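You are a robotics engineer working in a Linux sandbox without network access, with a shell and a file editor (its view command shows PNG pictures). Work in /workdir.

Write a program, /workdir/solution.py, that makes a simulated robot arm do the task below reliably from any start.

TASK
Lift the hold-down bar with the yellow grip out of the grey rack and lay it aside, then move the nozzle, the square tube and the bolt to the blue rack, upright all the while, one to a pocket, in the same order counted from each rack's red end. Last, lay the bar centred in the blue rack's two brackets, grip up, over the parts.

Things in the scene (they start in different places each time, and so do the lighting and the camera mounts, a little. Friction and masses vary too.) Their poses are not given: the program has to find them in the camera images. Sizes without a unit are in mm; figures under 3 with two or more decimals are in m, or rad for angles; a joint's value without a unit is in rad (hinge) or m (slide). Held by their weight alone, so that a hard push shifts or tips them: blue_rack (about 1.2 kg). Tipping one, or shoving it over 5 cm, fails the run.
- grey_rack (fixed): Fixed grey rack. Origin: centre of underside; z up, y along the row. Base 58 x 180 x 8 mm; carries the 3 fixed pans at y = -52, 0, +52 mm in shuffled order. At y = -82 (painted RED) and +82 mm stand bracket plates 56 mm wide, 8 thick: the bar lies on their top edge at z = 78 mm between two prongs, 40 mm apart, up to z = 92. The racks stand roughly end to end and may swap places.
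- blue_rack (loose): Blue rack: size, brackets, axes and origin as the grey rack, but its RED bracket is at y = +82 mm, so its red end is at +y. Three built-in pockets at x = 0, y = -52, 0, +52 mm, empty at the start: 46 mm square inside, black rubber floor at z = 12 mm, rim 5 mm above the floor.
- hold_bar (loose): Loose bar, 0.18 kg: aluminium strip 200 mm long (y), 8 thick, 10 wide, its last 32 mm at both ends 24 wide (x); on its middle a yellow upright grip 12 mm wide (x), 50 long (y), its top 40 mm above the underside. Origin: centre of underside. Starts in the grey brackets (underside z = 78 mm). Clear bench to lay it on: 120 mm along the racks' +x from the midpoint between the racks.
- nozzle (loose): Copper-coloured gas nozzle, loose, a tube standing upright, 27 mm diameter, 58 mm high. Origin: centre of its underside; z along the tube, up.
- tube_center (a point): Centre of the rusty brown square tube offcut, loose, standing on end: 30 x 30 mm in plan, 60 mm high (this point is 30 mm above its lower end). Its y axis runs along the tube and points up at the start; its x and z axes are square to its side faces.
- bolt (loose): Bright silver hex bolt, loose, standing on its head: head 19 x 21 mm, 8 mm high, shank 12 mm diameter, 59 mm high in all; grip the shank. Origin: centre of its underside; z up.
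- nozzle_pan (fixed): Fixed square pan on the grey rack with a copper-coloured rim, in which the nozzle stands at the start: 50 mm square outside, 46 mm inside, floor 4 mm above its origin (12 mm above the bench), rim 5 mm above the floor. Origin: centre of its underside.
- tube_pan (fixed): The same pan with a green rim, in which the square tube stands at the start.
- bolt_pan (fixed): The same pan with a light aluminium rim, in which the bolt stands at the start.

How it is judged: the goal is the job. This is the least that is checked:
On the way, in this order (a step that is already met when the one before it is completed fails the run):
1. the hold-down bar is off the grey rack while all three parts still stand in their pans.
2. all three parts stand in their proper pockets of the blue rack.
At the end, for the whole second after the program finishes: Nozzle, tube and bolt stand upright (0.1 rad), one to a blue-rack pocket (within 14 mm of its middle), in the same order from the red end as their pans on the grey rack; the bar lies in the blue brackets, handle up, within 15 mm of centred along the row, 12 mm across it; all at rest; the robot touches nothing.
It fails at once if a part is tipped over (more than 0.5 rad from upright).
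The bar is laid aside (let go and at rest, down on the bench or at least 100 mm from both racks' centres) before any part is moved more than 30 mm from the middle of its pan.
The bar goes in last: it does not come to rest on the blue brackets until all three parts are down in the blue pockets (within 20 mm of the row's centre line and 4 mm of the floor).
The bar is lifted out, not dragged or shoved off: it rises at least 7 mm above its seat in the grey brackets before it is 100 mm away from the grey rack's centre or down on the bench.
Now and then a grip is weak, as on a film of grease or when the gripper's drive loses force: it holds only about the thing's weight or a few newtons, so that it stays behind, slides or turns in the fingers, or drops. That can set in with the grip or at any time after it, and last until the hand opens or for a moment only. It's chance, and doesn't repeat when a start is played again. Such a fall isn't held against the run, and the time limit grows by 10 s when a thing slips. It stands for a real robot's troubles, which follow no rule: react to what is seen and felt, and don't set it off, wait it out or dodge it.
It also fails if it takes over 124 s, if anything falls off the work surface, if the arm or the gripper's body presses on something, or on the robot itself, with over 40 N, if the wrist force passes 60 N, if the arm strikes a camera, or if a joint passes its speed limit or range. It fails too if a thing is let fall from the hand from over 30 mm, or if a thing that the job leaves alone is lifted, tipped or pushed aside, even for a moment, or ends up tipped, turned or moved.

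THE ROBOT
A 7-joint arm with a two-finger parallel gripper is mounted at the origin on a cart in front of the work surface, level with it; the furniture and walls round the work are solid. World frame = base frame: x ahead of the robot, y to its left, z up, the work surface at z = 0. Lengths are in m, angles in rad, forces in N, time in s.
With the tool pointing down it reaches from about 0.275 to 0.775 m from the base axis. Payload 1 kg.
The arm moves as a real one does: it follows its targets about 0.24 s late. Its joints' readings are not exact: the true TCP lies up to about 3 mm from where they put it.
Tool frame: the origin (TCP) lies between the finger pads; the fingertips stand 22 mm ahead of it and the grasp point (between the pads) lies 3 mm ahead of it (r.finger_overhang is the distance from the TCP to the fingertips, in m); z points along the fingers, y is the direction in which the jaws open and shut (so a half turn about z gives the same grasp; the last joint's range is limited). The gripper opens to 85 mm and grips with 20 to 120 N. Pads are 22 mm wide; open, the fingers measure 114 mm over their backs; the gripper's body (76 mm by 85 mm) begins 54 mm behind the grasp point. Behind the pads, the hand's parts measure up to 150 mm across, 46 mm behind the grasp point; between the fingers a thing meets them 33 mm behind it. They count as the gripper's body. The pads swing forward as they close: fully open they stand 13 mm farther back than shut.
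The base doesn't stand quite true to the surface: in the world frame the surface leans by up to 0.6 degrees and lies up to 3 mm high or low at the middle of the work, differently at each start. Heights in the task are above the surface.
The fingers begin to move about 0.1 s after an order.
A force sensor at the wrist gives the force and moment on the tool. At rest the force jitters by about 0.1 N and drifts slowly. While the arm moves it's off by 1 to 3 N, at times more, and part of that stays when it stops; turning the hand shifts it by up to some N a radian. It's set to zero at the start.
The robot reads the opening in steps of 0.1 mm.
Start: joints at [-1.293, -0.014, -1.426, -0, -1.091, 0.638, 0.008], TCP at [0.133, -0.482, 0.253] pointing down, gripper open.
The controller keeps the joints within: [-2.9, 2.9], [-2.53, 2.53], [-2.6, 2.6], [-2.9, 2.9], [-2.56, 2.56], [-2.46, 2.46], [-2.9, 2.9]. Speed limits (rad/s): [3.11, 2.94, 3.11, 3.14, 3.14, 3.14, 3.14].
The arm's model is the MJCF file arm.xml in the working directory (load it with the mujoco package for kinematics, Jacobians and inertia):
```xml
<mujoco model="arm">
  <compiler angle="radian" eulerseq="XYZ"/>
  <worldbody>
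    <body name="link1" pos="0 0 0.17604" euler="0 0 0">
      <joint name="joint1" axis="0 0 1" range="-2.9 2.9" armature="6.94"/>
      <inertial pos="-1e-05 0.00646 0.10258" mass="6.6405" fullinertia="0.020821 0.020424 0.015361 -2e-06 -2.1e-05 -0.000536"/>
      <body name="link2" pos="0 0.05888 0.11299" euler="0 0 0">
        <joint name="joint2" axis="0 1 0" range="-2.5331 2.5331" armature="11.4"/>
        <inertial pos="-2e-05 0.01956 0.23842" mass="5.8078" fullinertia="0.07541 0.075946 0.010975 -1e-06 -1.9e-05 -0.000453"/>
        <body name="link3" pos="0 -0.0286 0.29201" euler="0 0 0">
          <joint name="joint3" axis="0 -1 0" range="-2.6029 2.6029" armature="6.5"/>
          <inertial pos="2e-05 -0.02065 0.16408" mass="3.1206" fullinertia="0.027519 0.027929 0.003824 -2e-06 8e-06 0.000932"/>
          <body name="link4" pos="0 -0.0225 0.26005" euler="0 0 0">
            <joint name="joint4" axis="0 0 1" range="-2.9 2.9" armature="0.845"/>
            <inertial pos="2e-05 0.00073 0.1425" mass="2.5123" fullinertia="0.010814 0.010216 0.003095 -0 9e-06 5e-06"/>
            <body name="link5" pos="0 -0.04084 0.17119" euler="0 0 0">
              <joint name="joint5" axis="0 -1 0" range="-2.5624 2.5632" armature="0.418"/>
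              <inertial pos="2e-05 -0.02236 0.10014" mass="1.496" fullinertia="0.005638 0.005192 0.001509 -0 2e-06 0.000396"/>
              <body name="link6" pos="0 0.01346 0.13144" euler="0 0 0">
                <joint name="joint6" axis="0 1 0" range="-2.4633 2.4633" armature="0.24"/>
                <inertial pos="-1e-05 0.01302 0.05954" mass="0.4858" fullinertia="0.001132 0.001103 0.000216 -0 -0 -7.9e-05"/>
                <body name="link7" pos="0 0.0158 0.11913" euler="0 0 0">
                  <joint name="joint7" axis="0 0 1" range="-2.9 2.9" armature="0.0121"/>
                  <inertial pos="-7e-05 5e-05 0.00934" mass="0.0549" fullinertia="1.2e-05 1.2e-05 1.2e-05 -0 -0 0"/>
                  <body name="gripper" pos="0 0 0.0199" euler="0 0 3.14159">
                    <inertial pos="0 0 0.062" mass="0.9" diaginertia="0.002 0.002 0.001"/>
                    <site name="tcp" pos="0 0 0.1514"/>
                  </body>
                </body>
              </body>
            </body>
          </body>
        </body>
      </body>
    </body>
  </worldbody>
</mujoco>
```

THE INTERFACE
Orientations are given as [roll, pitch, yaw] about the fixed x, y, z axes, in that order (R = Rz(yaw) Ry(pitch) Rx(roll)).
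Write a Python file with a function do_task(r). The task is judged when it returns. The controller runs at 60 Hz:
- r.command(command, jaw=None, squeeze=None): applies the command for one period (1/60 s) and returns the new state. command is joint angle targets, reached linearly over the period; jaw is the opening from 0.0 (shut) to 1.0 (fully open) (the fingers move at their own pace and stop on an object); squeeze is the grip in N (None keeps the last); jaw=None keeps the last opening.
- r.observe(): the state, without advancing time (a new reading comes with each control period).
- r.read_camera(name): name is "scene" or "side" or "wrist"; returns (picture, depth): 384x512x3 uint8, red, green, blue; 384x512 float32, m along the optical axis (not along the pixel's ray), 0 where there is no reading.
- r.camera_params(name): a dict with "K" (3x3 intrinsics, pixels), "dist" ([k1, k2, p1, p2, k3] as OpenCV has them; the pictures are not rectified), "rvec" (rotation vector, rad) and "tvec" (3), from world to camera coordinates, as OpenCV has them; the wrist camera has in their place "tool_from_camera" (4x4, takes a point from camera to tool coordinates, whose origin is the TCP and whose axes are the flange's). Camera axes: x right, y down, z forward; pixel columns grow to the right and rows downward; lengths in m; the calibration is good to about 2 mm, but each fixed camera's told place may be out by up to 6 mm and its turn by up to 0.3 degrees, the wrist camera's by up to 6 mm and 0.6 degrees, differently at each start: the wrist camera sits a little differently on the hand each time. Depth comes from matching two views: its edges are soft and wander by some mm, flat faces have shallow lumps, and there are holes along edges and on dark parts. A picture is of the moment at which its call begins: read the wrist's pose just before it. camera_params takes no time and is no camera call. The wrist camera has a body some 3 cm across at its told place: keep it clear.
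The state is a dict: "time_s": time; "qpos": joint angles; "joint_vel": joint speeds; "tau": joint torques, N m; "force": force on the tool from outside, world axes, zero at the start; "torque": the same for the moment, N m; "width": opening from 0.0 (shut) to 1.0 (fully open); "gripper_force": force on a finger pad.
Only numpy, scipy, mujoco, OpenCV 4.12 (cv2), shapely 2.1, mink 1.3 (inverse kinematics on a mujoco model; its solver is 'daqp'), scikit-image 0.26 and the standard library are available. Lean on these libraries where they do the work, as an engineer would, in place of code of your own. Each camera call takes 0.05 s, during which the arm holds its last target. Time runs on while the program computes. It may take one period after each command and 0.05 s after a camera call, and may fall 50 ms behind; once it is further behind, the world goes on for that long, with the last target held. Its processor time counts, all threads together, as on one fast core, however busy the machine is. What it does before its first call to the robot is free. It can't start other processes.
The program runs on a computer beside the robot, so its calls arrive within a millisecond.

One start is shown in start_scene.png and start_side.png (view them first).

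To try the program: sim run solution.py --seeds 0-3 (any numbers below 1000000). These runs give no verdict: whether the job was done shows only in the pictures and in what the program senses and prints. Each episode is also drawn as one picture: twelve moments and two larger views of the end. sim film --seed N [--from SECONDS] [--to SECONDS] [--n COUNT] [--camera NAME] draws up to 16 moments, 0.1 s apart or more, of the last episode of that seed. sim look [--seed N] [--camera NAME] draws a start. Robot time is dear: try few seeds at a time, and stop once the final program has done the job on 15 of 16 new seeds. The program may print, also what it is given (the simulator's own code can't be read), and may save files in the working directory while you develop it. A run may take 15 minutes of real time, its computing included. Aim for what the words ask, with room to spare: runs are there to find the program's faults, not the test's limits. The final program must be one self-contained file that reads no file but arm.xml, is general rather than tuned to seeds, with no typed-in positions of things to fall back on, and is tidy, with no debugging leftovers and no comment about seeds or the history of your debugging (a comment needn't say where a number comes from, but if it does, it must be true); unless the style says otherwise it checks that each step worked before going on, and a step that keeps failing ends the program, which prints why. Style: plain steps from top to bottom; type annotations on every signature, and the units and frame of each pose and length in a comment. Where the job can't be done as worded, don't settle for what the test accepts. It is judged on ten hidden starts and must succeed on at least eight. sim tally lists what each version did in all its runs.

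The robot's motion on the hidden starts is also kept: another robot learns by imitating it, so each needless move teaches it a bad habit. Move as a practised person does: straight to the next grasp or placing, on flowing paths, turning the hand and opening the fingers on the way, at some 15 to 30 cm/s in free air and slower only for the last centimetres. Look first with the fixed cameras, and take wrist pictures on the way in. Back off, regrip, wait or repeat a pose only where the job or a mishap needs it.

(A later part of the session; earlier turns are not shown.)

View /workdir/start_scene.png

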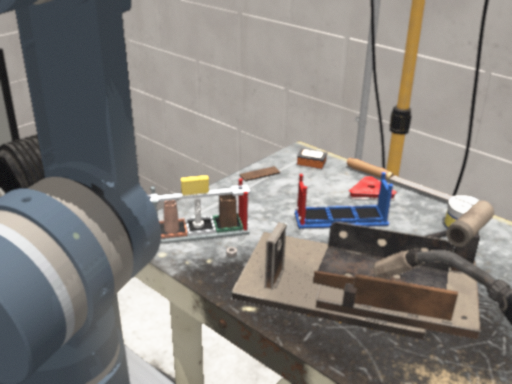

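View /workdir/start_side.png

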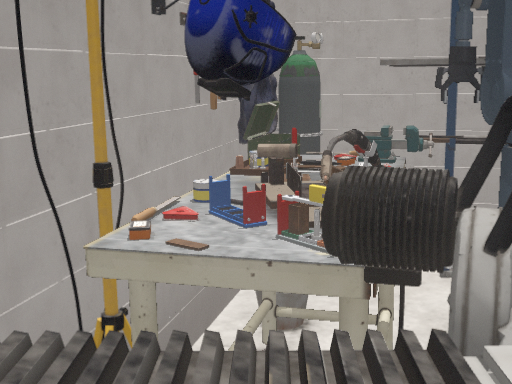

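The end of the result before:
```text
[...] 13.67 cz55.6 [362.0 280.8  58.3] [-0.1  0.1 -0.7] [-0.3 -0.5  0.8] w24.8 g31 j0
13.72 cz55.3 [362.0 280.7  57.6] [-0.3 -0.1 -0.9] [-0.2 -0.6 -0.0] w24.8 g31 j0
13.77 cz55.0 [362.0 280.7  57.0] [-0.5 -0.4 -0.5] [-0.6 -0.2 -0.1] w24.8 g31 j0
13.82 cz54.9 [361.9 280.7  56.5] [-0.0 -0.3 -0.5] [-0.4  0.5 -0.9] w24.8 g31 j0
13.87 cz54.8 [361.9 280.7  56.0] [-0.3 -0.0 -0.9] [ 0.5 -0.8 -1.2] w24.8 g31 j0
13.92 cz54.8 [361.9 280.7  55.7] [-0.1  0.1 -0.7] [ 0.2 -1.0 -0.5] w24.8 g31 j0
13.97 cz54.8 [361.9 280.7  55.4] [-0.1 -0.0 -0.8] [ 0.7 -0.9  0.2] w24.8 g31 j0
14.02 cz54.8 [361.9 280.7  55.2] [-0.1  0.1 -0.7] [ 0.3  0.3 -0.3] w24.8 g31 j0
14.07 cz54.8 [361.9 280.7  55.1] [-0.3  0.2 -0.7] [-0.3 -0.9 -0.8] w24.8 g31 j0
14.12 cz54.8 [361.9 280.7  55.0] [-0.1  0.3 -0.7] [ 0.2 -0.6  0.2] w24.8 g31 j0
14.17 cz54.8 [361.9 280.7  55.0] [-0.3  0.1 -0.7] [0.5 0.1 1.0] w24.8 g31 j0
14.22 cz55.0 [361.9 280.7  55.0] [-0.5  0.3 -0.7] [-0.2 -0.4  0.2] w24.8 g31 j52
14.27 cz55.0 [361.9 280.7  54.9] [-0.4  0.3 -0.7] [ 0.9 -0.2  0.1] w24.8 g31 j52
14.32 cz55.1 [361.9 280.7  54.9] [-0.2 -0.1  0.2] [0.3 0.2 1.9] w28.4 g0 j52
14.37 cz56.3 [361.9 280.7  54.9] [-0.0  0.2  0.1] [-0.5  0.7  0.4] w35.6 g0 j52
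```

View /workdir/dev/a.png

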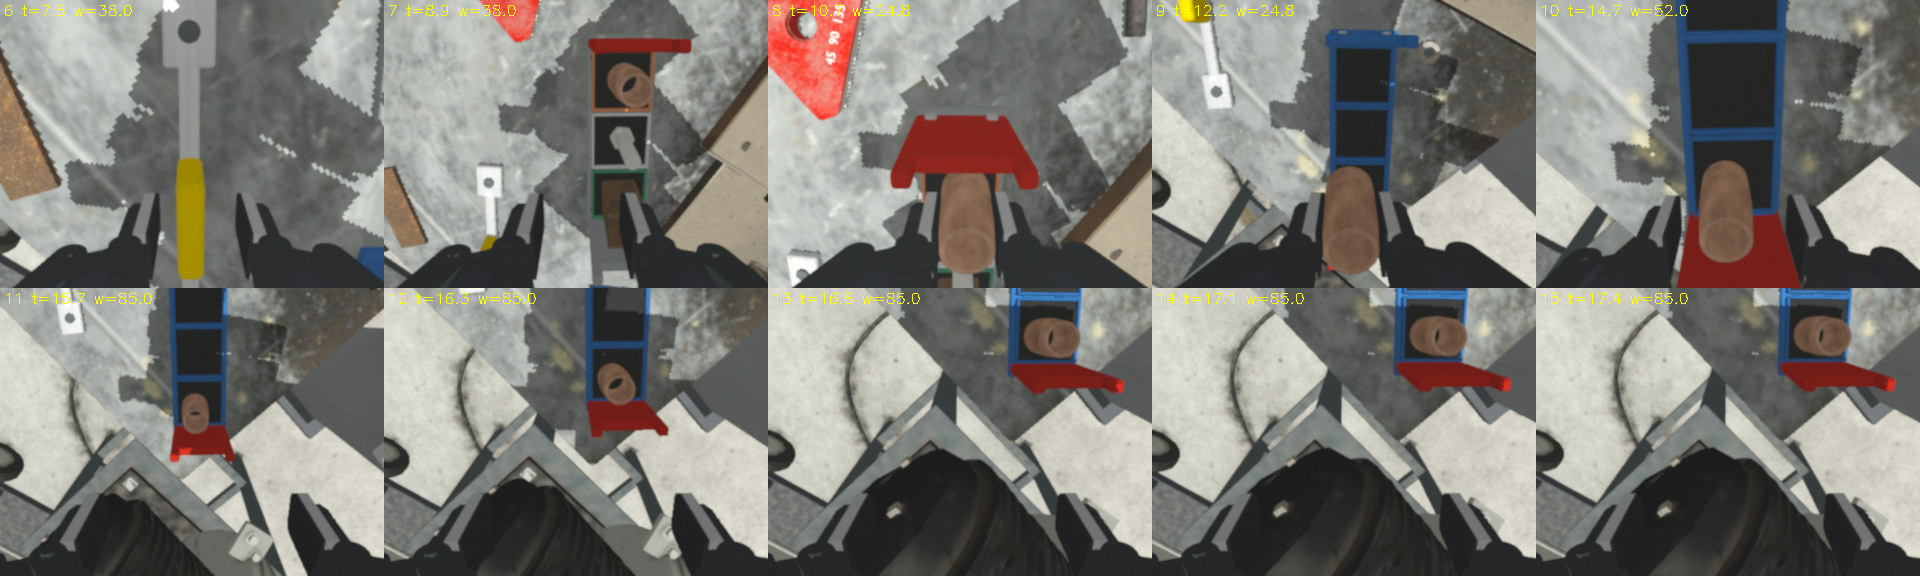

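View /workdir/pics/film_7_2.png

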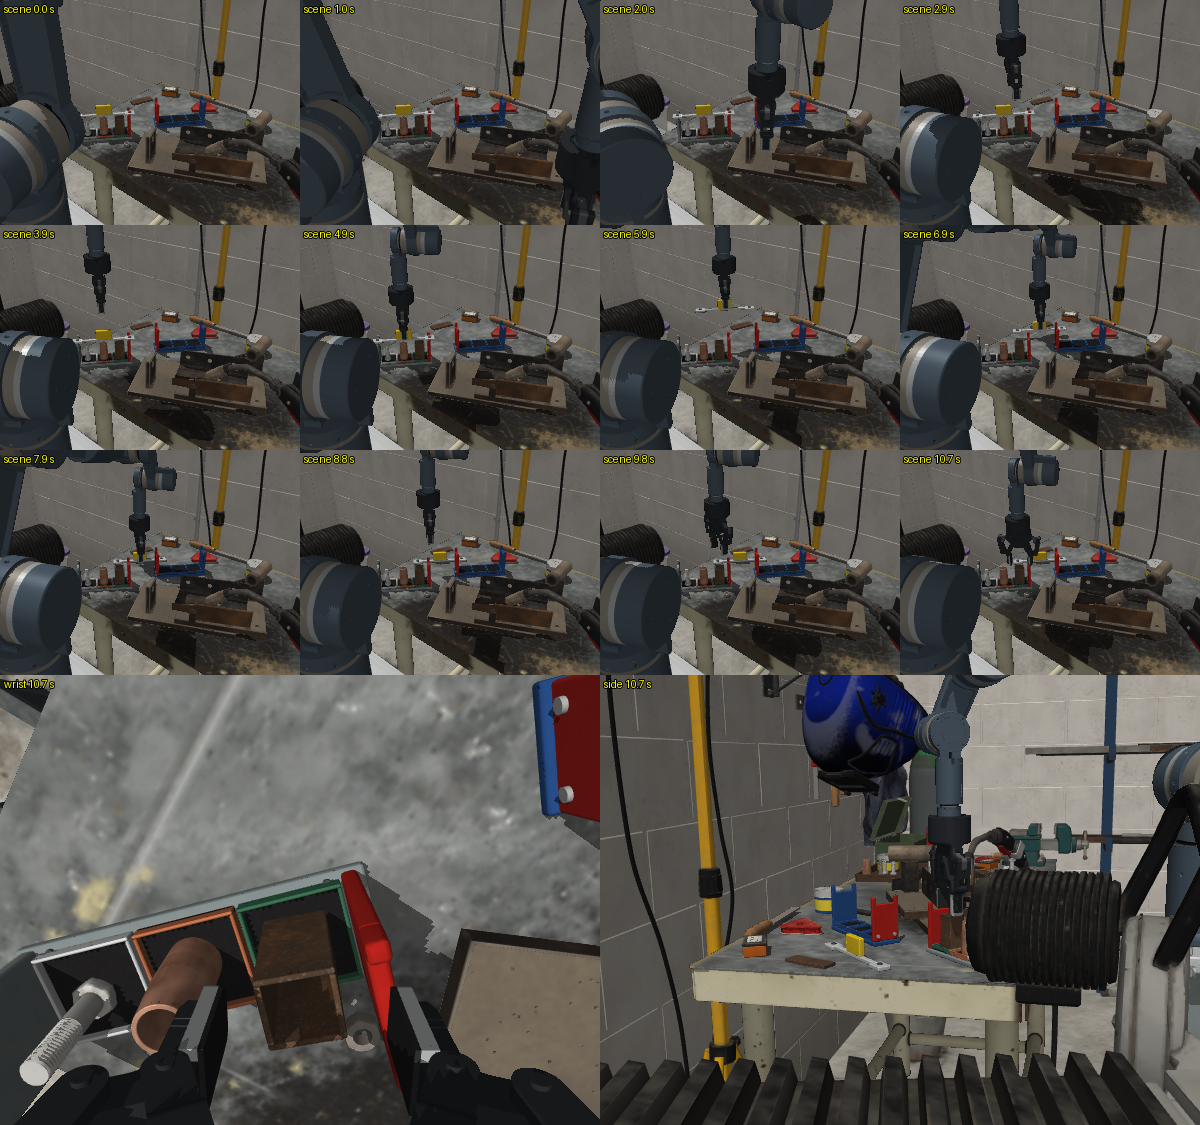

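```bash
cd /workdir; python - <<'E'
s=open('solution.py').read()
def rep(a,b):
    global s
    assert s.count(a)==1,(s.count(a),a)
    s=s.replace(a,b)
def between(a,b,new):
    global s
    i=s.index(a);j=s.index(b,i);s=s[:i]+new+s[j:]
between("def fit(","# ---------------------------------------------------------------- motion",'''def fit(shape: Shape, points: Array, guesses: list[Array], free: tuple[int, ...],
        slack: float = 0.001) -> tuple[Array, float]:
    """The pose that lays the shape on the points, and the share of them that lie within 2 * slack (m) of it.

    Points and poses are in one frame. The best of the guesses is refined, a little and in its `free` coordinates only.
    """
    few, points = thin(points, 150), thin(points, 400)
    guess = min(guesses, key=lambda pose: np.minimum(np.abs(shape(local(pose, few))), 6 * slack).sum())
    unit = np.diag([3 * slack] * 3 + [0.05] * 2)[list(free)]

    def misfit(step: Array) -> Array:
        return np.append(shape(local(guess + step @ unit, points)), 0.2 * slack * step)

    result = least_squares(misfit, np.zeros(len(free)), bounds=(-5, 5), loss="soft_l1", f_scale=slack,
                           ftol=1e-3, gtol=None, max_nfev=15)
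    return guess + result.x @ unit, float(np.mean(np.abs(result.fun[:len(points)]) < 2 * slack))


''')
between("    guesses = [offset(make_pose(*middle",'    print("survey"','''    guesses = [offset(make_pose(*middle[:2], yaw=row + flip + turn), y=y)
               for flip in (0.0, np.pi) for turn in (-0.3, -0.15, 0.0, 0.15, 0.3) for y in (0.0, 0.02, 0.04, 0.06, 0.08)]
    blue, share = fit(BLUE_BODY, paint, guesses, (X, Y, YAW), slack=0.004)
''')
rep("[round(f[1], 2) for f in fits], len(yellow)","round(share, 2), len(yellow)")
between("def find_part(","def find_grey_rack",'''def find_part(view: View, near: Array, kinds: list[Kind]) -> tuple[Kind, Array] | None:
    """Which of those parts stands upright near that world pose, and its own world pose."""
    around = view.within(near, 0.028, 0.026, 0.018, 0.075)
    top = local(near, around.within(near, 0.028, 0.026, 0.050, 0.075).points)
    if len(top) < 15:
        return None
    spread = np.linalg.norm(top[:, :2].std(axis=0))
    x, y = np.percentile(top[:, :2], [3, 97], axis=0).mean(axis=0)
    kind = min(kinds, key=lambda kind: abs(kind.top_radius - spread))
    guess = offset(near, x, y, np.percentile(top[:, Z], 90) - kind.height)
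    if kind is TUBE:
        guesses = [offset(guess, yaw=turn) for turn in np.arange(-0.8, 0.7, 0.2)]
        pose, share = fit(kind.shape, around.points, guesses, (X, Y, YAW))
    else:
        pose, share = fit(kind.shape, around.points, [guess], (X, Y))
    print("part", kind.name, (local(near, pose[:3]) * 1e3).round(1), (pose - near)[YAW].round(2), round(share, 2), len(top), round(spread * 1e3, 1))  # DBG
    return (kind, pose) if share > 0.6 and abs(kind.top_radius - spread) < 0.003 else None


''')
rep("> 0.003], guess, (X, Y, YAW))","> 0.003], [guess], (X, Y, YAW))")
between("    around = view.within(near, 0.055, 0.115",'    print("blue"','''    around = view.within(near, 0.06, 0.115, -0.015, PRONG_Z + 0.015)
    red_end = around.within(offset(near, y=BRACKET_Y), 0.06, 0.03, 0.0, PRONG_Z + 0.015)
    points = np.vstack([around.coloured("blue"), red_end.coloured("red")])
    x, _, z = local(near, around.points).T
    bench = z[(np.abs(x) > 0.038) & (z < 0.012)]
    if len(points) < 200 or len(bench) < 100:
        return None
    guesses = [offset(near, x, y, np.median(bench), turn)
               for x in (0, -0.005, 0.005) for y in (0, -0.006, 0.006) for turn in (0, -0.08, 0.08)]
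    pose, share = fit(BLUE_PAINT, points, guesses, (X, Y, YAW))
''')
rep("top_z - 0.038], 200), guess, (Y, Z, TILT))","top_z - 0.038], 200), guesses, (Y, Z, TILT))")
rep("    guess = make_pose(z=top_z - kind.height)\n","    guesses = [offset(make_pose(z=top_z, tilt=tilt), z=-kind.height) for tilt in (0.0, -0.2, 0.2, -0.4, 0.4)]\n")
rep("    grip_z: float  # where the TCP goes\n","    grip_z: float  # where the TCP goes\n    top_radius: float = 0.0  # root mean square, of a part's top face\n")
rep("0.027, 0.044)","0.027, 0.044, 0.0105)");rep("0.030, 0.030, 0.044)","0.030, 0.030, 0.044, 0.0155)");rep("0.021, 0.044)","0.021, 0.044, 0.004)")
rep('''        if abs(z - arm.goal[Z]) > 0.002:
            arm.to_height(z)
        across = arm.to_above(self.hand_for(over, make_pose()), arm.time_above(self.prong_top() - FINGERTIP_Z) - 0.1)
''','''        across = arm.to_above(self.hand_for(over, make_pose()), arm.time_above(self.prong_top() - FINGERTIP_Z) - 0.1)
        arm.to_height(z, across.end - 1.0 if z < arm.goal[Z] else 0.0)
''')
rep('''            return find_part(view, near, kinds)
''','''            return find_part(self.without_brackets(view.within(near, 0.03, 0.03, 0.0, 0.08)), near, kinds)
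''')
rep('''    def in_blue_rack(''','''    def without_brackets(self, view: View) -> View:
        """The view without the points on either rack's brackets."""
        return view.only(np.minimum(*(BRACKETS(local(rack, view.points)) for rack in (self.grey, self.blue))) > 0.004)

    def in_blue_rack(''')
rep('''            tops = view.within(bench, 0.15, 0.2, 0.052, 0.080).points
            for rack in (self.grey, self.blue):
                tops = tops[BRACKETS(local(rack, tops)) > 0.005]
''','''            view = self.without_brackets(view.within(bench, 0.15, 0.2, 0.015, 0.10))
            tops = view.within(bench, 0.15, 0.2, 0.052, 0.080).points
''')
rep('''        hand = self.hand_for(pose, make_pose(z=-kind.grip_z))
''','''        hand = self.hand_for(pose, make_pose(z=-kind.grip_z))
''')
open('solution.py','w').write(s)
s=open('dev/rec.py').read()
s=s.replace("except Exception: print","except BaseException: print");open('dev/rec.py','w').write(s)
E
python dev/t8.py | grep -v ms; cat > dev/t9.py <<'E'
from rp import *
r=Replay(1);c=S.Cell(r)
def V(i):
    r.i=i;print(i,end=' ');return c.eyes.wrist()
b0=c.blue.copy()
for i in (9,10,11,12):
  for d in ([0,0,0,0],[.008,0,.005,.1],[0,-.01,-.005,-.1]):
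    v=V(i);t=time.time();S.find_blue_rack(v,S.offset(b0,*d));print(round(time.time()-t,3))
c.update_blue(V(9))
for i in (10,11,12,13): r.i=i;c.find([S.NOZZLE],S.offset(c.blue,y=.052,z=.012))
for n in (0,1,2): S.Cell(Replay(n))
# clearance of the first flight
d=pickle.load(open('dev/g0.pkl','rb'));P=cloud(d['scene'][1],d['scene_p'])[d['scene'][1]>0];P=P[(P[:,0]>.25)&(P[:,0]<.7)&(P[:,2]<.4)]
for y in np.arange(-.45,.05,.05):
    q=P[abs(P[:,1]-y)<.025]
    if len(q): q=q[np.argsort(q[:,2])[-10:]];print(round(y,2),q.mean(0).round(3))
E
python dev/t9.py
```

```text
calib [ 0.3 -2.5 -2.1]
survey [0.641 0.075 0.094] [0.416 0.245 0.    1.019 0.   ] 0.93 101 1202
4 bar [0.6395 0.0732 0.0806 0.8848 0.    ] 0.99 0.047
grey [0.6422 0.0686 0.0026 0.8612 0.    ] 0.88 [130, 0]
5 hold [  1.9 -33.5] 0.003 0.96
6 hold [  2.  -33.5] 0.003 0.96
9 hold [ -0.4 -46.4] -0.003 0.99
10 hold [  0.1 -46.1] 0.004 1.0
13 hold [ -0.8 -46.6] -0.004 1.0
14 hold [ -0.5 -46.7] 0.003 1.0
17 hold [  0.1 -48.7] -0.006 1.0
18 hold [ -0.6 -48.6] -0.022 1.0
21 hold [  0.3 -61.1] -0.004 0.97
8 part tube [-3.2  0.2 -2.1] -0.02 1.0 282 15.3
8 part bolt [ 2.8  0.2 -0.7] 0.0 1.0 75 3.5
8 part tube [-2.4 12.7  3.6] -0.35 0.26 449 19.2
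12 part bolt [ 3.3  0.9 -0.4] 0.0 0.97 88 3.6
12 part tube [-6.2 11.7  5.5] -0.23 0.42 438 19.7
16 part tube [-4.7 13.8  5.5] -0.35 0.46 309 19.9
10 blue [0.4138 0.2479 0.0027 1.0573 0.    ] 0.97 1205 [-0.089  0.028]
14 blue [0.4136 0.2482 0.0027 1.0515 0.    ] 0.99 1490 [-0.09   0.002]
18 blue [0.4137 0.2477 0.0025 1.0779 0.    ] 0.99 732 [-0.09   0.061]
22 blue [0.4133 0.2471 0.0021 1.0601 0.    ] 0.99 1696 [-0.089  0.054]
23 blue [0.4134 0.2478 0.0025 1.0586 0.    ] 0.96 2063 [-0.088  0.082]
11 part tube [-1.6  2.   4.5] -0.55 0.37 1461 20.6
15 part bolt [ 0.8 -0.7  0.7] 0.0 1.0 211 4.0
19 part nozzle [0.6 1.  0.1] 0.0 0.99 402 10.6
23 part tube [0.3 0.4 2.4] -0.55 0.51 450 18.8
23 part bolt [ 2.3 -1.3  0.5] 0.0 0.99 52 3.4
23 part nozzle [ 1.8  1.1 -2. ] 0.0 0.98 88 11.9
7 bar [0.6016 0.2545 0.0032 0.9368 0.    ] 1.0 0.049
20 bar [0.6009 0.2556 0.0036 0.9301 0.    ] 0.99 0.047
calib [-1.3  1.1 -3.3]
survey [0.61  0.087 0.099] [0.4   0.247 0.    0.823 0.   ] 0.91 376 1688
9 blue [ 0.4004  0.2408 -0.0034  0.8214  0.    ] 0.93 1369 [-0.089  0.049]
0.023
9 blue [ 0.4005  0.2406 -0.0031  0.8216  0.    ] 0.92 1369 [-0.089  0.049]
0.025
9 blue [ 0.4002  0.241  -0.0034  0.821   0.    ] 0.94 1369 [-0.089  0.048]
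0.018
10 blue [ 0.4003  0.2398 -0.0039  0.8288  0.    ] 0.94 4727 [-0.041  0.079]
0.016
10 blue [ 0.4003  0.2398 -0.0035  0.8294  0.    ] 0.94 4727 [-0.041  0.079]
0.023
10 blue [ 0.4002  0.2397 -0.0038  0.8308  0.    ] 0.94 4727 [-0.041  0.079]
0.02
11 blue [ 0.4007  0.2407 -0.0036  0.8417  0.    ] 0.95 1482 [-0.059  0.083]
0.015
11 blue [ 0.4008  0.2408 -0.0033  0.8421  0.    ] 0.94 1482 [-0.059  0.083]
0.023
11 blue [ 0.4009  0.2409 -0.0035  0.832   0.    ] 0.96 1482 [-0.059  0.083]
0.016
12 blue [ 0.4008  0.2406 -0.004   0.8409  0.    ] 0.96 1516 [-0.02   0.084]
0.014
12 blue [ 0.4011  0.2409 -0.0038  0.8471  0.    ] 0.96 1516 [-0.02   0.084]
0.023
12 blue [ 0.4011  0.2409 -0.0039  0.8478  0.    ] 0.96 1516 [-0.02   0.084]
0.022
9 blue [ 0.4004  0.2408 -0.0034  0.8214  0.    ] 0.93 1369 [-0.089  0.049]
part nozzle [ 2.8  3.1 -0.8] 0.0 1.0 585 10.6
part nozzle [ 4.1  3.3 -2.8] 0.0 0.98 83 10.4
part nozzle [ 4.1  3.3 -2.3] 0.0 1.0 108 10.2
part nozzle [ 4.1  3.7 -2. ] 0.0 1.0 177 10.5
calib [ 0.3 -2.5 -2.1]
survey [0.641 0.075 0.094] [0.416 0.245 0.    1.019 0.   ] 0.93 101 1202
calib [-1.3  1.1 -3.3]
survey [0.61  0.087 0.099] [0.4   0.247 0.    0.823 0.   ] 0.91 376 1688
calib [-5.7 -1.6 -1.5]
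survey [0.62  0.089 0.098] [0.423 0.278 0.    0.849 0.   ] 0.96 369 1819
-0.35 [ 0.412 -0.326  0.165]
-0.3 [ 0.42 -0.32  0.17]
-0.25 [ 0.439 -0.271  0.164]
-0.2 [ 0.456 -0.222  0.158]
-0.15 [ 0.461 -0.171  0.136]
-0.1 [ 0.471 -0.123  0.097]
-0.05 [ 0.533 -0.064  0.09 ]
-0.0 [0.379 0.024 0.112]
```

```bash
cd /workdir; cat > dev/ed.py <<'E'
s=open('solution.py').read()
def rep(a,b):
    global s
    assert s.count(a)==1,(s.count(a),a)
    s=s.replace(a,b)
def between(a,b,new):
    global s
    i=s.index(a);j=s.index(b,i);s=s[:i]+new+s[j:]
def save(): open('solution.py','w').write(s)
E
PYTHONPATH=dev python - <<'E'
from ed import *
rep('''guesses, (X, Y, YAW))
    else:''','''guesses, (X, Y, YAW))
        pose[YAW] = near[YAW] + np.clip(wrap(pose[YAW] - near[YAW], np.pi / 2), -MOST_SKEW, MOST_SKEW)
    else:''')
rep("TRIES = 4\n","MOST_SKEW = 0.25  # rad; turned further out of square with a rack, the fingers would meet a bracket or a neighbour\nTRIES = 4\n")
rep("guesses, (X, Y, YAW), slack=0.004)\n","guesses, (X, Y, Z, YAW), slack=0.004)\n    blue[Z] = 0.0  # the bench's height is known better than these cameras see it\n")
save()
E
sed -i 's/^import solution$/import solution\nnp.set_printoptions(suppress=True)/' dev/rec.py; sim run dev/rec.py --seeds 2-5
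```

```text
seed 2: ran (33.02 s)
  peaks (forces smoothed over 0.04 s; joint_speed as a share of its limit): {'wrist_N': 17.49, 'joint_speed': 0.31}
  printed:
    calib [-0.9 -4.5  0.6]
    survey [0.405 0.244 0.102] [0.64  0.104 0.    0.791 0.   ] 0.88 378 1773
    bar [0.4123 0.2398 0.0771 0.8102 0.    ] 1.0 0.048
    grey [ 0.4137  0.2364 -0.0009  0.8147  0.    ] 0.83 [94, 0]
    grip bar 4.8 11.5 32
    hold [  2.5 -30.7] 0.001 0.99
    hold [  2.4 -30.7] 0.001 0.98
    put bar 7.5 True [ 0.4 -0.2  1.3]
    bar [ 0.6125  0.2552 -0.0002  0.8004  0.    ] 1.0 0.049
    part tube [-0.4  6.3  4.9] -0.21 0.88 263 16.1
    grip tube 10.3 31.7 27
    hold [ -0.6 -50.7] -0.001 0.99
    blue [ 0.6403  0.0982 -0.0026  0.7846  0.    ] 0.95 1723 [-0.007  0.084]
    hold [ -0.7 -50.6] -0.001 1.0
    put tube 12.9 True [ 0.3 -0.2  1.4]
    part tube [-0.7  1.2  1. ] -0.02 0.99 1096 15.7
    part nozzle [ 2.8  7.9 -1.6] 0.0 1.0 171 10.6
    grip nozzle 15.8 25.1 30
    hold [  0.7 -44.3] 0.001 1.0
    blue [ 0.6403  0.0983 -0.0028  0.7928  0.    ] 0.9 1581 [-0.058  0.08 ]
    hold [  0.7 -44.3] -0.001 1.0
    put nozzle 18.8 True [ 0.3 -0.2  0.7]
    part nozzle [ 0.2 -0.3  0.8] 0.0 1.0 665 10.5
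    part bolt [-1.4 11.3 -0.1] 0.0 1.0 83 4.1
    grip bolt 22.0 11.0 31
    hold [  0.4 -45.3] 0.006 0.92
    blue [ 0.6406  0.0981 -0.0029  0.7916  0.    ] 0.96 1393 [-0.089  0.067]
    hold [  0.3 -45.3] 0.013 1.0
    put bolt 25.4 True [ 0.3 -0.2  0.7]
    part bolt [-0.1 -0.4  1. ] 0.0 0.99 272 3.9
    bar [ 0.6119  0.2555 -0.0008  0.8003  0.    ] 0.99 0.05
    grip bar 28.3 11.5 32
    hold [  1.9 -30.4] 0.002 0.98
    blue [ 0.6397  0.0985 -0.0027  0.7906  0.    ] 0.91 1068 [-0.072  0.083]
    hold [  1.6 -30.6] -0.002 0.97
    put bar 30.7 True [ 0.2 -0.   0.9]
    bar [0.6412 0.0971 0.0767 0.7907 0.    ] 1.0 0.05
    Done: the three parts and the bar were each seen in their place in the blue rack.
    saved 6
seed 3: ran (33.19 s, 0.06 s of it while the program computed)
  peaks (forces smoothed over 0.04 s; joint_speed as a share of its limit): {'wrist_N': 18.03, 'joint_speed': 0.28}
  printed:
    calib [-1.3  1.1 -3.3]
    survey [0.61  0.087 0.099] [0.399 0.246 0.    0.827 0.   ] 0.93 376 1688
    bar [0.6124 0.0834 0.0764 0.9975 0.    ] 1.0 0.048
    grey [ 0.6144  0.0833 -0.0016  1.0008  0.    ] 0.87 [116, 0]
    grip bar 4.5 11.5 32
    hold [  1.7 -31.7] -0.01 0.96
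    hold [  1.4 -31.7] -0.011 0.98
    put bar 7.3 True [ 0.2 -0.1 -0.9]
    bar [ 0.5817  0.2586 -0.0019  0.9189  0.    ] 0.99 0.048
    part nozzle [ 0.6 -0.6 -1.5] 0.0 1.0 137 10.2
    grip nozzle 10.2 24.8 32
    hold [ -0.3 -45.4] -0.007 1.0
    blue [ 0.401   0.24   -0.0034  0.8331  0.    ] 0.94 1350 [-0.088  0.048]
    hold [  0.2 -45.6] 0.006 1.0
    put nozzle 13.7 True [ 0.2 -0.1 -1.5]
    part nozzle [-0.1 -0.5 -0.6] 0.0 1.0 594 10.5
    part bolt [-1.2 -1.3 -0.2] 0.0 0.98 89 3.5
    grip bolt 16.9 11.0 31
    hold [ -1.4 -46.6] -0.02 1.0
    blue [ 0.4004  0.2402 -0.0033  0.8359  0.    ] 0.98 1502 [-0.089  0.077]
    hold [ -1.1 -46.7] -0.012 1.0
    put bolt 20.0 True [ 0.2 -0.1 -1. ]
    part bolt [ 0.5  0.2 -0.4] 0.0 1.0 259 3.8
    part tube [ 3.   1.4 -1.5] 0.14 1.0 203 15.5
    grip tube 22.9 31.2 29
    hold [  0.3 -45.6] -0.008 1.0
    blue [ 0.4007  0.2405 -0.003   0.8316  0.    ] 0.98 325 [-0.09   0.066]
    hold [  0.8 -45.5] 0.0 1.0
    put tube 25.6 True [ 0.2 -0.1 -0.6]
    part tube [-0.5 -1.2 -0.6] 0.02 1.0 1017 15.5
    bar [ 0.5807  0.2596 -0.0013  0.917   0.    ] 0.99 0.048
    grip bar 28.3 11.5 32
    hold [  1.1 -31.6] -0.007 0.97
    blue [ 0.4004  0.2409 -0.0045  0.8312  0.    ] 0.97 1544 [-0.09   0.056]
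    hold [  1.2 -31.6] -0.006 0.98
    put bar 30.8 True [ 0.2 -0.1  0.7]
    bar [0.4021 0.2396 0.0745 0.8356 0.    ] 1.0 0.048
    Done: the three parts and the bar were each seen in their place in the blue rack.
    saved 3
seed 4: ran (33.37 s)
  peaks (forces smoothed over 0.04 s; joint_speed as a share of its limit): {'wrist_N': 14.47, 'joint_speed': 0.3}
  printed:
    calib [-1.5  1.2  4.6]
    survey [0.433 0.256 0.101] [0.646 0.075 0.    0.809 0.   ] 0.9 419 770
    bar [0.4386 0.2542 0.0819 0.8185 0.    ] 1.0 0.048
    grey [0.4439 0.2533 0.0039 0.8167 0.    ] 0.92 [100, 0]
    grip bar 4.7 11.5 32
    hold [  1.8 -31.1] 0.003 0.96
    hold [  1.8 -31.1] 0.002 0.97
    put bar 7.4 True [ 0.3 -0.1  0.1]
    bar [0.6298 0.25   0.0023 0.8174 0.    ] 1.0 0.049
    part bolt [-0.8  0.7 -0.6] 0.0 0.99 76 3.6
    grip bolt 10.5 11.0 31
    hold [  0.3 -46.2] -0.002 1.0
    blue [0.6416 0.0826 0.002  0.8422 0.    ] 0.97 1617 [-0.008  0.083]
    hold [ -0.2 -46.1] -0.015 1.0
    put bolt 13.2 True [ 0.2 -0.2 -0.1]
    part bolt [0.5 0.3 0.5] 0.0 1.0 250 3.9
    part nozzle [-0.8 -3.8 -2. ] 0.0 1.0 149 10.4
    grip nozzle 16.0 24.8 31
    hold [  0.7 -44.5] 0.008 1.0
    blue [0.6414 0.0821 0.0019 0.8393 0.    ] 0.94 1597 [-0.053  0.079]
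    hold [  0.7 -44.6] 0.003 0.99
    put nozzle 19.1 True [ 0.2 -0.2 -0.2]
    part nozzle [ 0.3 -0.2  0.2] 0.0 1.0 553 10.5
    part tube [-2.6  1.3 -1.3] -0.05 0.97 337 15.8
    grip tube 22.3 29.5 33
    hold [  0.1 -44.5] 0.006 1.0
    blue [0.6412 0.0821 0.0017 0.8415 0.    ] 0.97 1285 [-0.085  0.032]
    hold [  0.1 -44.6] 0.005 1.0
    put tube 25.6 True [ 0.2 -0.2  0.1]
    part tube [ 0.8 -1.4  0.1] -0.15 1.0 1013 15.5
    bar [0.6292 0.2507 0.0025 0.8168 0.    ] 0.99 0.046
    grip bar 28.6 11.5 32
    hold [  2.1 -31.4] 0.001 0.96
    blue [0.6417 0.0827 0.0017 0.8503 0.    ] 0.95 1739 [-0.029  0.082]
    hold [  1.9 -31.4] 0.002 0.97
    put bar 31.0 True [ 0.1 -0.   0.4]
    bar [0.6437 0.0815 0.0805 0.8571 0.    ] 1.0 0.048
    Done: the three parts and the bar were each seen in their place in the blue rack.
    saved 4
seed 5: ran (32.87 s)
  peaks (forces smoothed over 0.04 s; joint_speed as a share of its limit): {'wrist_N': 17.56, 'joint_speed': 0.27}
  printed:
    calib [-0.2  4.9  1.9]
    survey [0.612 0.08  0.097] [0.433 0.267 0.    0.789 0.   ] 0.94 389 1882
    bar [0.6149 0.076  0.0773 0.8652 0.    ] 1.0 0.047
    grey [ 0.6124  0.0787 -0.0007  0.8775  0.    ] 0.91 [104, 0]
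    grip bar 4.5 11.5 31
    hold [  2.9 -31.9] 0.001 0.96
    hold [  2.7 -31.9] 0.001 0.96
    put bar 7.3 True [ 0.2 -0.1 -0.6]
    bar [ 0.6055  0.2599 -0.      0.8347  0.    ] 1.0 0.049
    part tube [ 0.4  3.7 -1.7] -0.11 1.0 274 15.4
    grip tube 10.2 29.7 32
    hold [ -0.2 -45.7] 0.002 1.0
    blue [0.4367 0.2649 0.0004 0.7864 0.    ] 0.93 1131 [-0.084  0.02 ]
    hold [ -0.1 -45.6] 0.002 0.99
    put tube 13.6 True [ 0.3 -0.1 -0.2]
    part tube [-0.3 -1.6 -0.2] 0.19 1.0 1018 15.6
    part bolt [ 4.3 -5.2 -0.4] 0.0 0.99 69 3.2
    grip bolt 16.8 11.0 31
    hold [  3.4 -46.9] -0.005 1.0
    blue [0.4373 0.2657 0.0003 0.7824 0.    ] 0.97 1333 [-0.089 -0.002]
    hold [  3.2 -46.9] -0.008 1.0
    put bolt 19.9 True [ 0.2 -0.1 -1. ]
    part bolt [ 0.1  0.2 -0.2] 0.0 1.0 254 4.0
    part nozzle [ 5.5 -2.3 -1.6] 0.0 1.0 76 10.4
    grip nozzle 22.7 25.0 30
    hold [  1.7 -44.4] 0.03 1.0
    blue [0.4375 0.2654 0.0001 0.8148 0.    ] 0.96 462 [-0.09   0.063]
    hold [  2.4 -45. ] 0.048 1.0
    put nozzle 25.4 True [ 0.2 -0.1 -0.5]
    part nozzle [-0.1 -1.7 -0.8] 0.0 0.99 500 10.4
    bar [0.6041 0.2597 0.0009 0.8456 0.    ] 1.0 0.047
    grip bar 28.0 11.5 31
    hold [  1.8 -32.1] -0.001 0.97
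    blue [ 0.4367  0.2656 -0.      0.7843  0.    ] 0.97 1406 [-0.089  0.078]
    hold [  1.5 -32.2] -0.002 0.96
    put bar 30.5 True [ 0.1 -0.1 -0.2]
    bar [0.4385 0.264  0.0783 0.7829 0.    ] 1.0 0.048
    Done: the three parts and the bar were each seen in their place in the blue rack.
    saved 5
seed 2 drawn, picture: /workdir/pics/film_11_2.png
seed 3 drawn, picture: /workdir/pics/film_11_3.png
seed 4 drawn, picture: /workdir/pics/film_11_4.png
seed 5 drawn, picture: /workdir/pics/film_11_5.png
4 run
```

```bash
cd /workdir; cat > dev/t10.py <<'E'
from rp import *
import io,contextlib
np.set_printoptions(suppress=True)
def q(f,*a):
    with contextlib.redirect_stdout(io.StringIO()): return f(*a)
K=[S.NOZZLE,S.TUBE,S.BOLT]
for n in map(int,sys.argv[1:]):
    r=Replay(n);c=q(S.Cell,r);print('== run',n)
    def V(i):
        r.i=i;return c.eyes.wrist()
    v=V(3);b=q(S.find_bar,v,S.offset(c.grey,z=.078));g=S.find_grey_rack(v,b);c.grey=g
    for k in range(3):
        v=V(7+4*k); pan=S.offset(g,y=S.PAN_Y[k],z=.012)
        w=S.local(g,v.within(g,.03,.1,.03,.075).points);w=w[abs(w[:,1])>.072]
        print('   brackets at',[np.round(np.median(w[w[:,1]*s>0,1])*1e3,1) for s in(-1,1) if (w[:,1]*s>0).sum()>30],end=' ')
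        c.find(K,pan)
        q(c.update_blue,V(9+4*k));r.i=10+4*k;print('       placed',end=' ');f=c.find(K,S.offset(c.blue,y=-S.PAN_Y[k],z=.012))
E
python dev/t10.py 2 3 4 5 6 | grep -E "==|grey|tube|brack"
PYTHONPATH=dev python - <<'E'
from ed import *
between('TUBE = Kind(','BOLT = Kind','''TUBE = Kind("tube", boxes((-14, 0, 30, 0, 28, 60), (14, 0, 30, 0, 28, 60), (0, -14, 30, 28, 0, 60), (0, 14, 30, 28, 0, 60)),
            0.060, 0.030, 0.030, 0.044, 0.0155)
''')
rep("    pose, share = fit(BRACKETS, points[BAR.shape(local(bar, points)) > 0.003], [guess], (X, Y, YAW))","    guesses = [offset(guess, x, y) for x in (0, -0.004, 0.004) for y in np.arange(-0.009, 0.01, 0.003)]\n    pose, share = fit(BRACKETS, points[BAR.shape(local(bar, points)) > 0.003], guesses, (X, Y, YAW))")
save()
E
echo; python dev/t10.py 2 3 4 5 6| grep -E "==|grey|tube|brack"
```

```text
== run 2
grey [ 0.6263  0.0853 -0.0006  1.1331  0.    ] 0.96 [94, 0]
   brackets at [np.float64(-85.8), np.float64(77.7)] part nozzle [ 1.   1.7 -2.3] 0.0 1.0 119 10.3
   brackets at [np.float64(77.5)] part tube [ 0.6 -0.8 -1.3] 0.03 1.0 185 15.0
       placed part tube [-0.7 -2.3  0.5] 0.19 1.0 1076 15.5
   brackets at [np.float64(77.3)] part bolt [ 0.1 -2.4  0.1] 0.0 0.96 91 3.6
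== run 3
grey [ 0.6144  0.0833 -0.0016  1.0008  0.    ] 0.87 [116, 0]
   brackets at [np.float64(78.2)] part nozzle [ 0.6 -0.6 -1.5] 0.0 1.0 137 10.2
   brackets at [np.float64(78.7)] part bolt [-1.2 -1.3 -0.2] 0.0 0.98 89 3.5
   brackets at [np.float64(78.6)] part tube [ 3.   1.4 -1.5] 0.14 1.0 203 15.5
       placed part tube [-0.5 -1.2 -0.6] 0.02 1.0 1017 15.5
== run 4
grey [0.4439 0.2533 0.0039 0.8167 0.    ] 0.92 [100, 0]
   brackets at [np.float64(-86.9)]        placed    brackets at []        placed    brackets at []        placed part nozzle [  5.7 -27.4  10.9] 0.0 0.43 178 12.1
== run 5
grey [ 0.6124  0.0787 -0.0007  0.8775  0.    ] 0.91 [104, 0]
   brackets at [np.float64(78.9)] part tube [ 0.4  3.7 -1.7] -0.11 1.0 274 15.4
       placed part tube [-0.3 -1.6 -0.2] 0.19 1.0 1018 15.6
   brackets at [np.float64(79.1)] part bolt [ 4.3 -5.2 -0.4] 0.0 0.99 69 3.2
   brackets at [np.float64(79.5)] part nozzle [ 5.5 -2.3 -1.6] 0.0 1.0 76 10.4
== run 6
grey [ 0.4137  0.2364 -0.0009  0.8147  0.    ] 0.83 [94, 0]
   brackets at [np.float64(-78.7)] part tube [-0.4  6.3  4.9] -0.21 0.88 263 16.1
       placed part tube [-0.7  1.2  1. ] -0.02 0.99 1096 15.7
   brackets at [np.float64(-79.1)] part nozzle [ 2.8  7.9 -1.6] 0.0 1.0 171 10.6
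   brackets at [np.float64(-78.8), np.float64(85.7)] part bolt [-1.4 11.3 -0.1] 0.0 1.0 83 4.1

== run 2
grey [ 0.6263  0.0853 -0.0006  1.1331  0.    ] 0.96 [94, 0]
   brackets at [np.float64(-85.8), np.float64(77.7)] part nozzle [ 1.   1.7 -2.3] 0.0 1.0 119 10.3
   brackets at [np.float64(77.5)] part tube [ 1.8 -2.2 -1.3] 0.04 0.97 185 15.0
       placed part tube [-0.5 -2.2  0.5] 0.04 0.99 1076 15.5
   brackets at [np.float64(77.3)] part bolt [ 0.1 -2.4  0.1] 0.0 0.96 91 3.6
== run 3
grey [ 0.6145  0.0833 -0.0016  1.0001  0.    ] 0.87 [116, 0]
   brackets at [np.float64(78.2)] part nozzle [ 0.6 -0.5 -1.5] 0.0 1.0 137 10.2
   brackets at [np.float64(78.7)] part bolt [-1.3 -1.3 -0.2] 0.0 0.98 89 3.5
   brackets at [np.float64(78.6)] part tube [ 3.   0.7 -1.5] 0.01 0.98 203 15.5
       placed part tube [ 0.5 -1.7 -0.6] -0.11 0.97 1017 15.5
== run 4
grey [0.444  0.2533 0.0039 0.8165 0.    ] 0.92 [100, 0]
   brackets at [np.float64(-86.9)]        placed    brackets at []        placed    brackets at []        placed part nozzle [  5.7 -27.4  10.9] 0.0 0.43 178 12.1
== run 5
grey [ 0.6144  0.081  -0.0007  0.8677  0.    ] 0.94 [104, 0]
   brackets at [np.float64(79.0)] part tube [-1.   2.3 -1.7] -0.08 0.97 274 15.4
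       placed part tube [-0.2 -1.5 -0.2] 0.02 0.99 1018 15.6
   brackets at [np.float64(79.1)] part bolt [ 1.2 -5.2 -0.4] 0.0 0.99 69 3.2
   brackets at [np.float64(79.5)] part nozzle [ 2.  -2.3 -1.6] 0.0 1.0 76 10.4
== run 6
grey [ 0.4135  0.2363 -0.0009  0.8147  0.    ] 0.83 [94, 0]
   brackets at [np.float64(-78.7)] part tube [-0.   6.5  4.9] -0.15 0.81 263 16.1
       placed part tube [-1.   1.1  1. ] 0.13 0.99 1096 15.7
   brackets at [np.float64(-79.1)] part nozzle [ 3.1  7.9 -1.6] 0.0 1.0 171 10.6
   brackets at [np.float64(-78.8), np.float64(85.7)] part bolt [-1.1 11.3 -0.1] 0.0 1.0 83 4.1
```

```bash
cd /workdir; cat > dev/t11.py <<'E'
from rp import *
import io,contextlib
def q(f,*a):
    with contextlib.redirect_stdout(io.StringIO()): return f(*a)
cv=np.zeros((800,1600,3),'uint8')
for col,(n,k) in enumerate(((2,1),(3,2),(5,0),(6,0))):
    r=Replay(n);c=q(S.Cell,r)
    def V(i):
        r.i=i;return c.eyes.wrist()
    v=V(3);b=q(S.find_bar,v,S.offset(c.grey,z=.078));g=q(S.find_grey_rack,v,b);c.grey=g
    q(c.update_blue,V(9+4*k))
    for row,(i,pan) in enumerate(((7+4*k,S.offset(g,y=S.PAN_Y[k],z=.012)),(10+4*k,S.offset(c.blue,y=-S.PAN_Y[k],z=.012)))):
        v=c.without_brackets(V(i));f=c.find([S.TUBE],pan)
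        P=S.local(pan,v.within(pan,.028,.026,.018,.075).points)*1e3
        cc=cv2.applyColorMap(np.clip(P[:,2]*4,0,255).astype('uint8'),cv2.COLORMAP_TURBO)[:,0]
        o=np.array([200+400*col,200+400*row])
        for p,x in zip(P,cc): cv2.circle(cv,(p[:2]*7+o).astype(int).tolist(),1,x.tolist(),-1)
        Q=np.array([S.local(pan,S.offset(f[1],x,y)[:3])[:2] for x,y in((.015,.015),(.015,-.015),(-.015,-.015),(-.015,.015))])
        cv2.polylines(cv,[(Q*7e3+o).astype(np.int32)],True,(255,255,255))
cv2.imwrite('dev/a.png',cv)
E
python dev/t11.py; python dev/shots.py 4 3 5; cp dev/a.png dev/b.png;python dev/t11.py >/dev/null
```

View /workdir/dev/a.png

View /workdir/dev/b.png

```text
part tube [ 1.8 -2.2 -1.3] 0.04 0.97 185 15.0
part tube [-0.5 -2.2  0.5] 0.04 0.99 1073 15.5
part tube [ 3.   0.7 -1.5] 0.01 0.98 203 15.5
part tube [ 0.5 -1.7 -0.7] -0.11 0.97 1012 15.5
part tube [-1.   2.3 -1.7] -0.08 0.97 274 15.4
part tube [-0.2 -1.5 -0.2] 0.02 0.99 1018 15.6
part tube [-0.   6.5  4.9] -0.15 0.81 263 16.1
part tube [-1.   1.1  1. ] 0.13 0.99 1096 15.7
```

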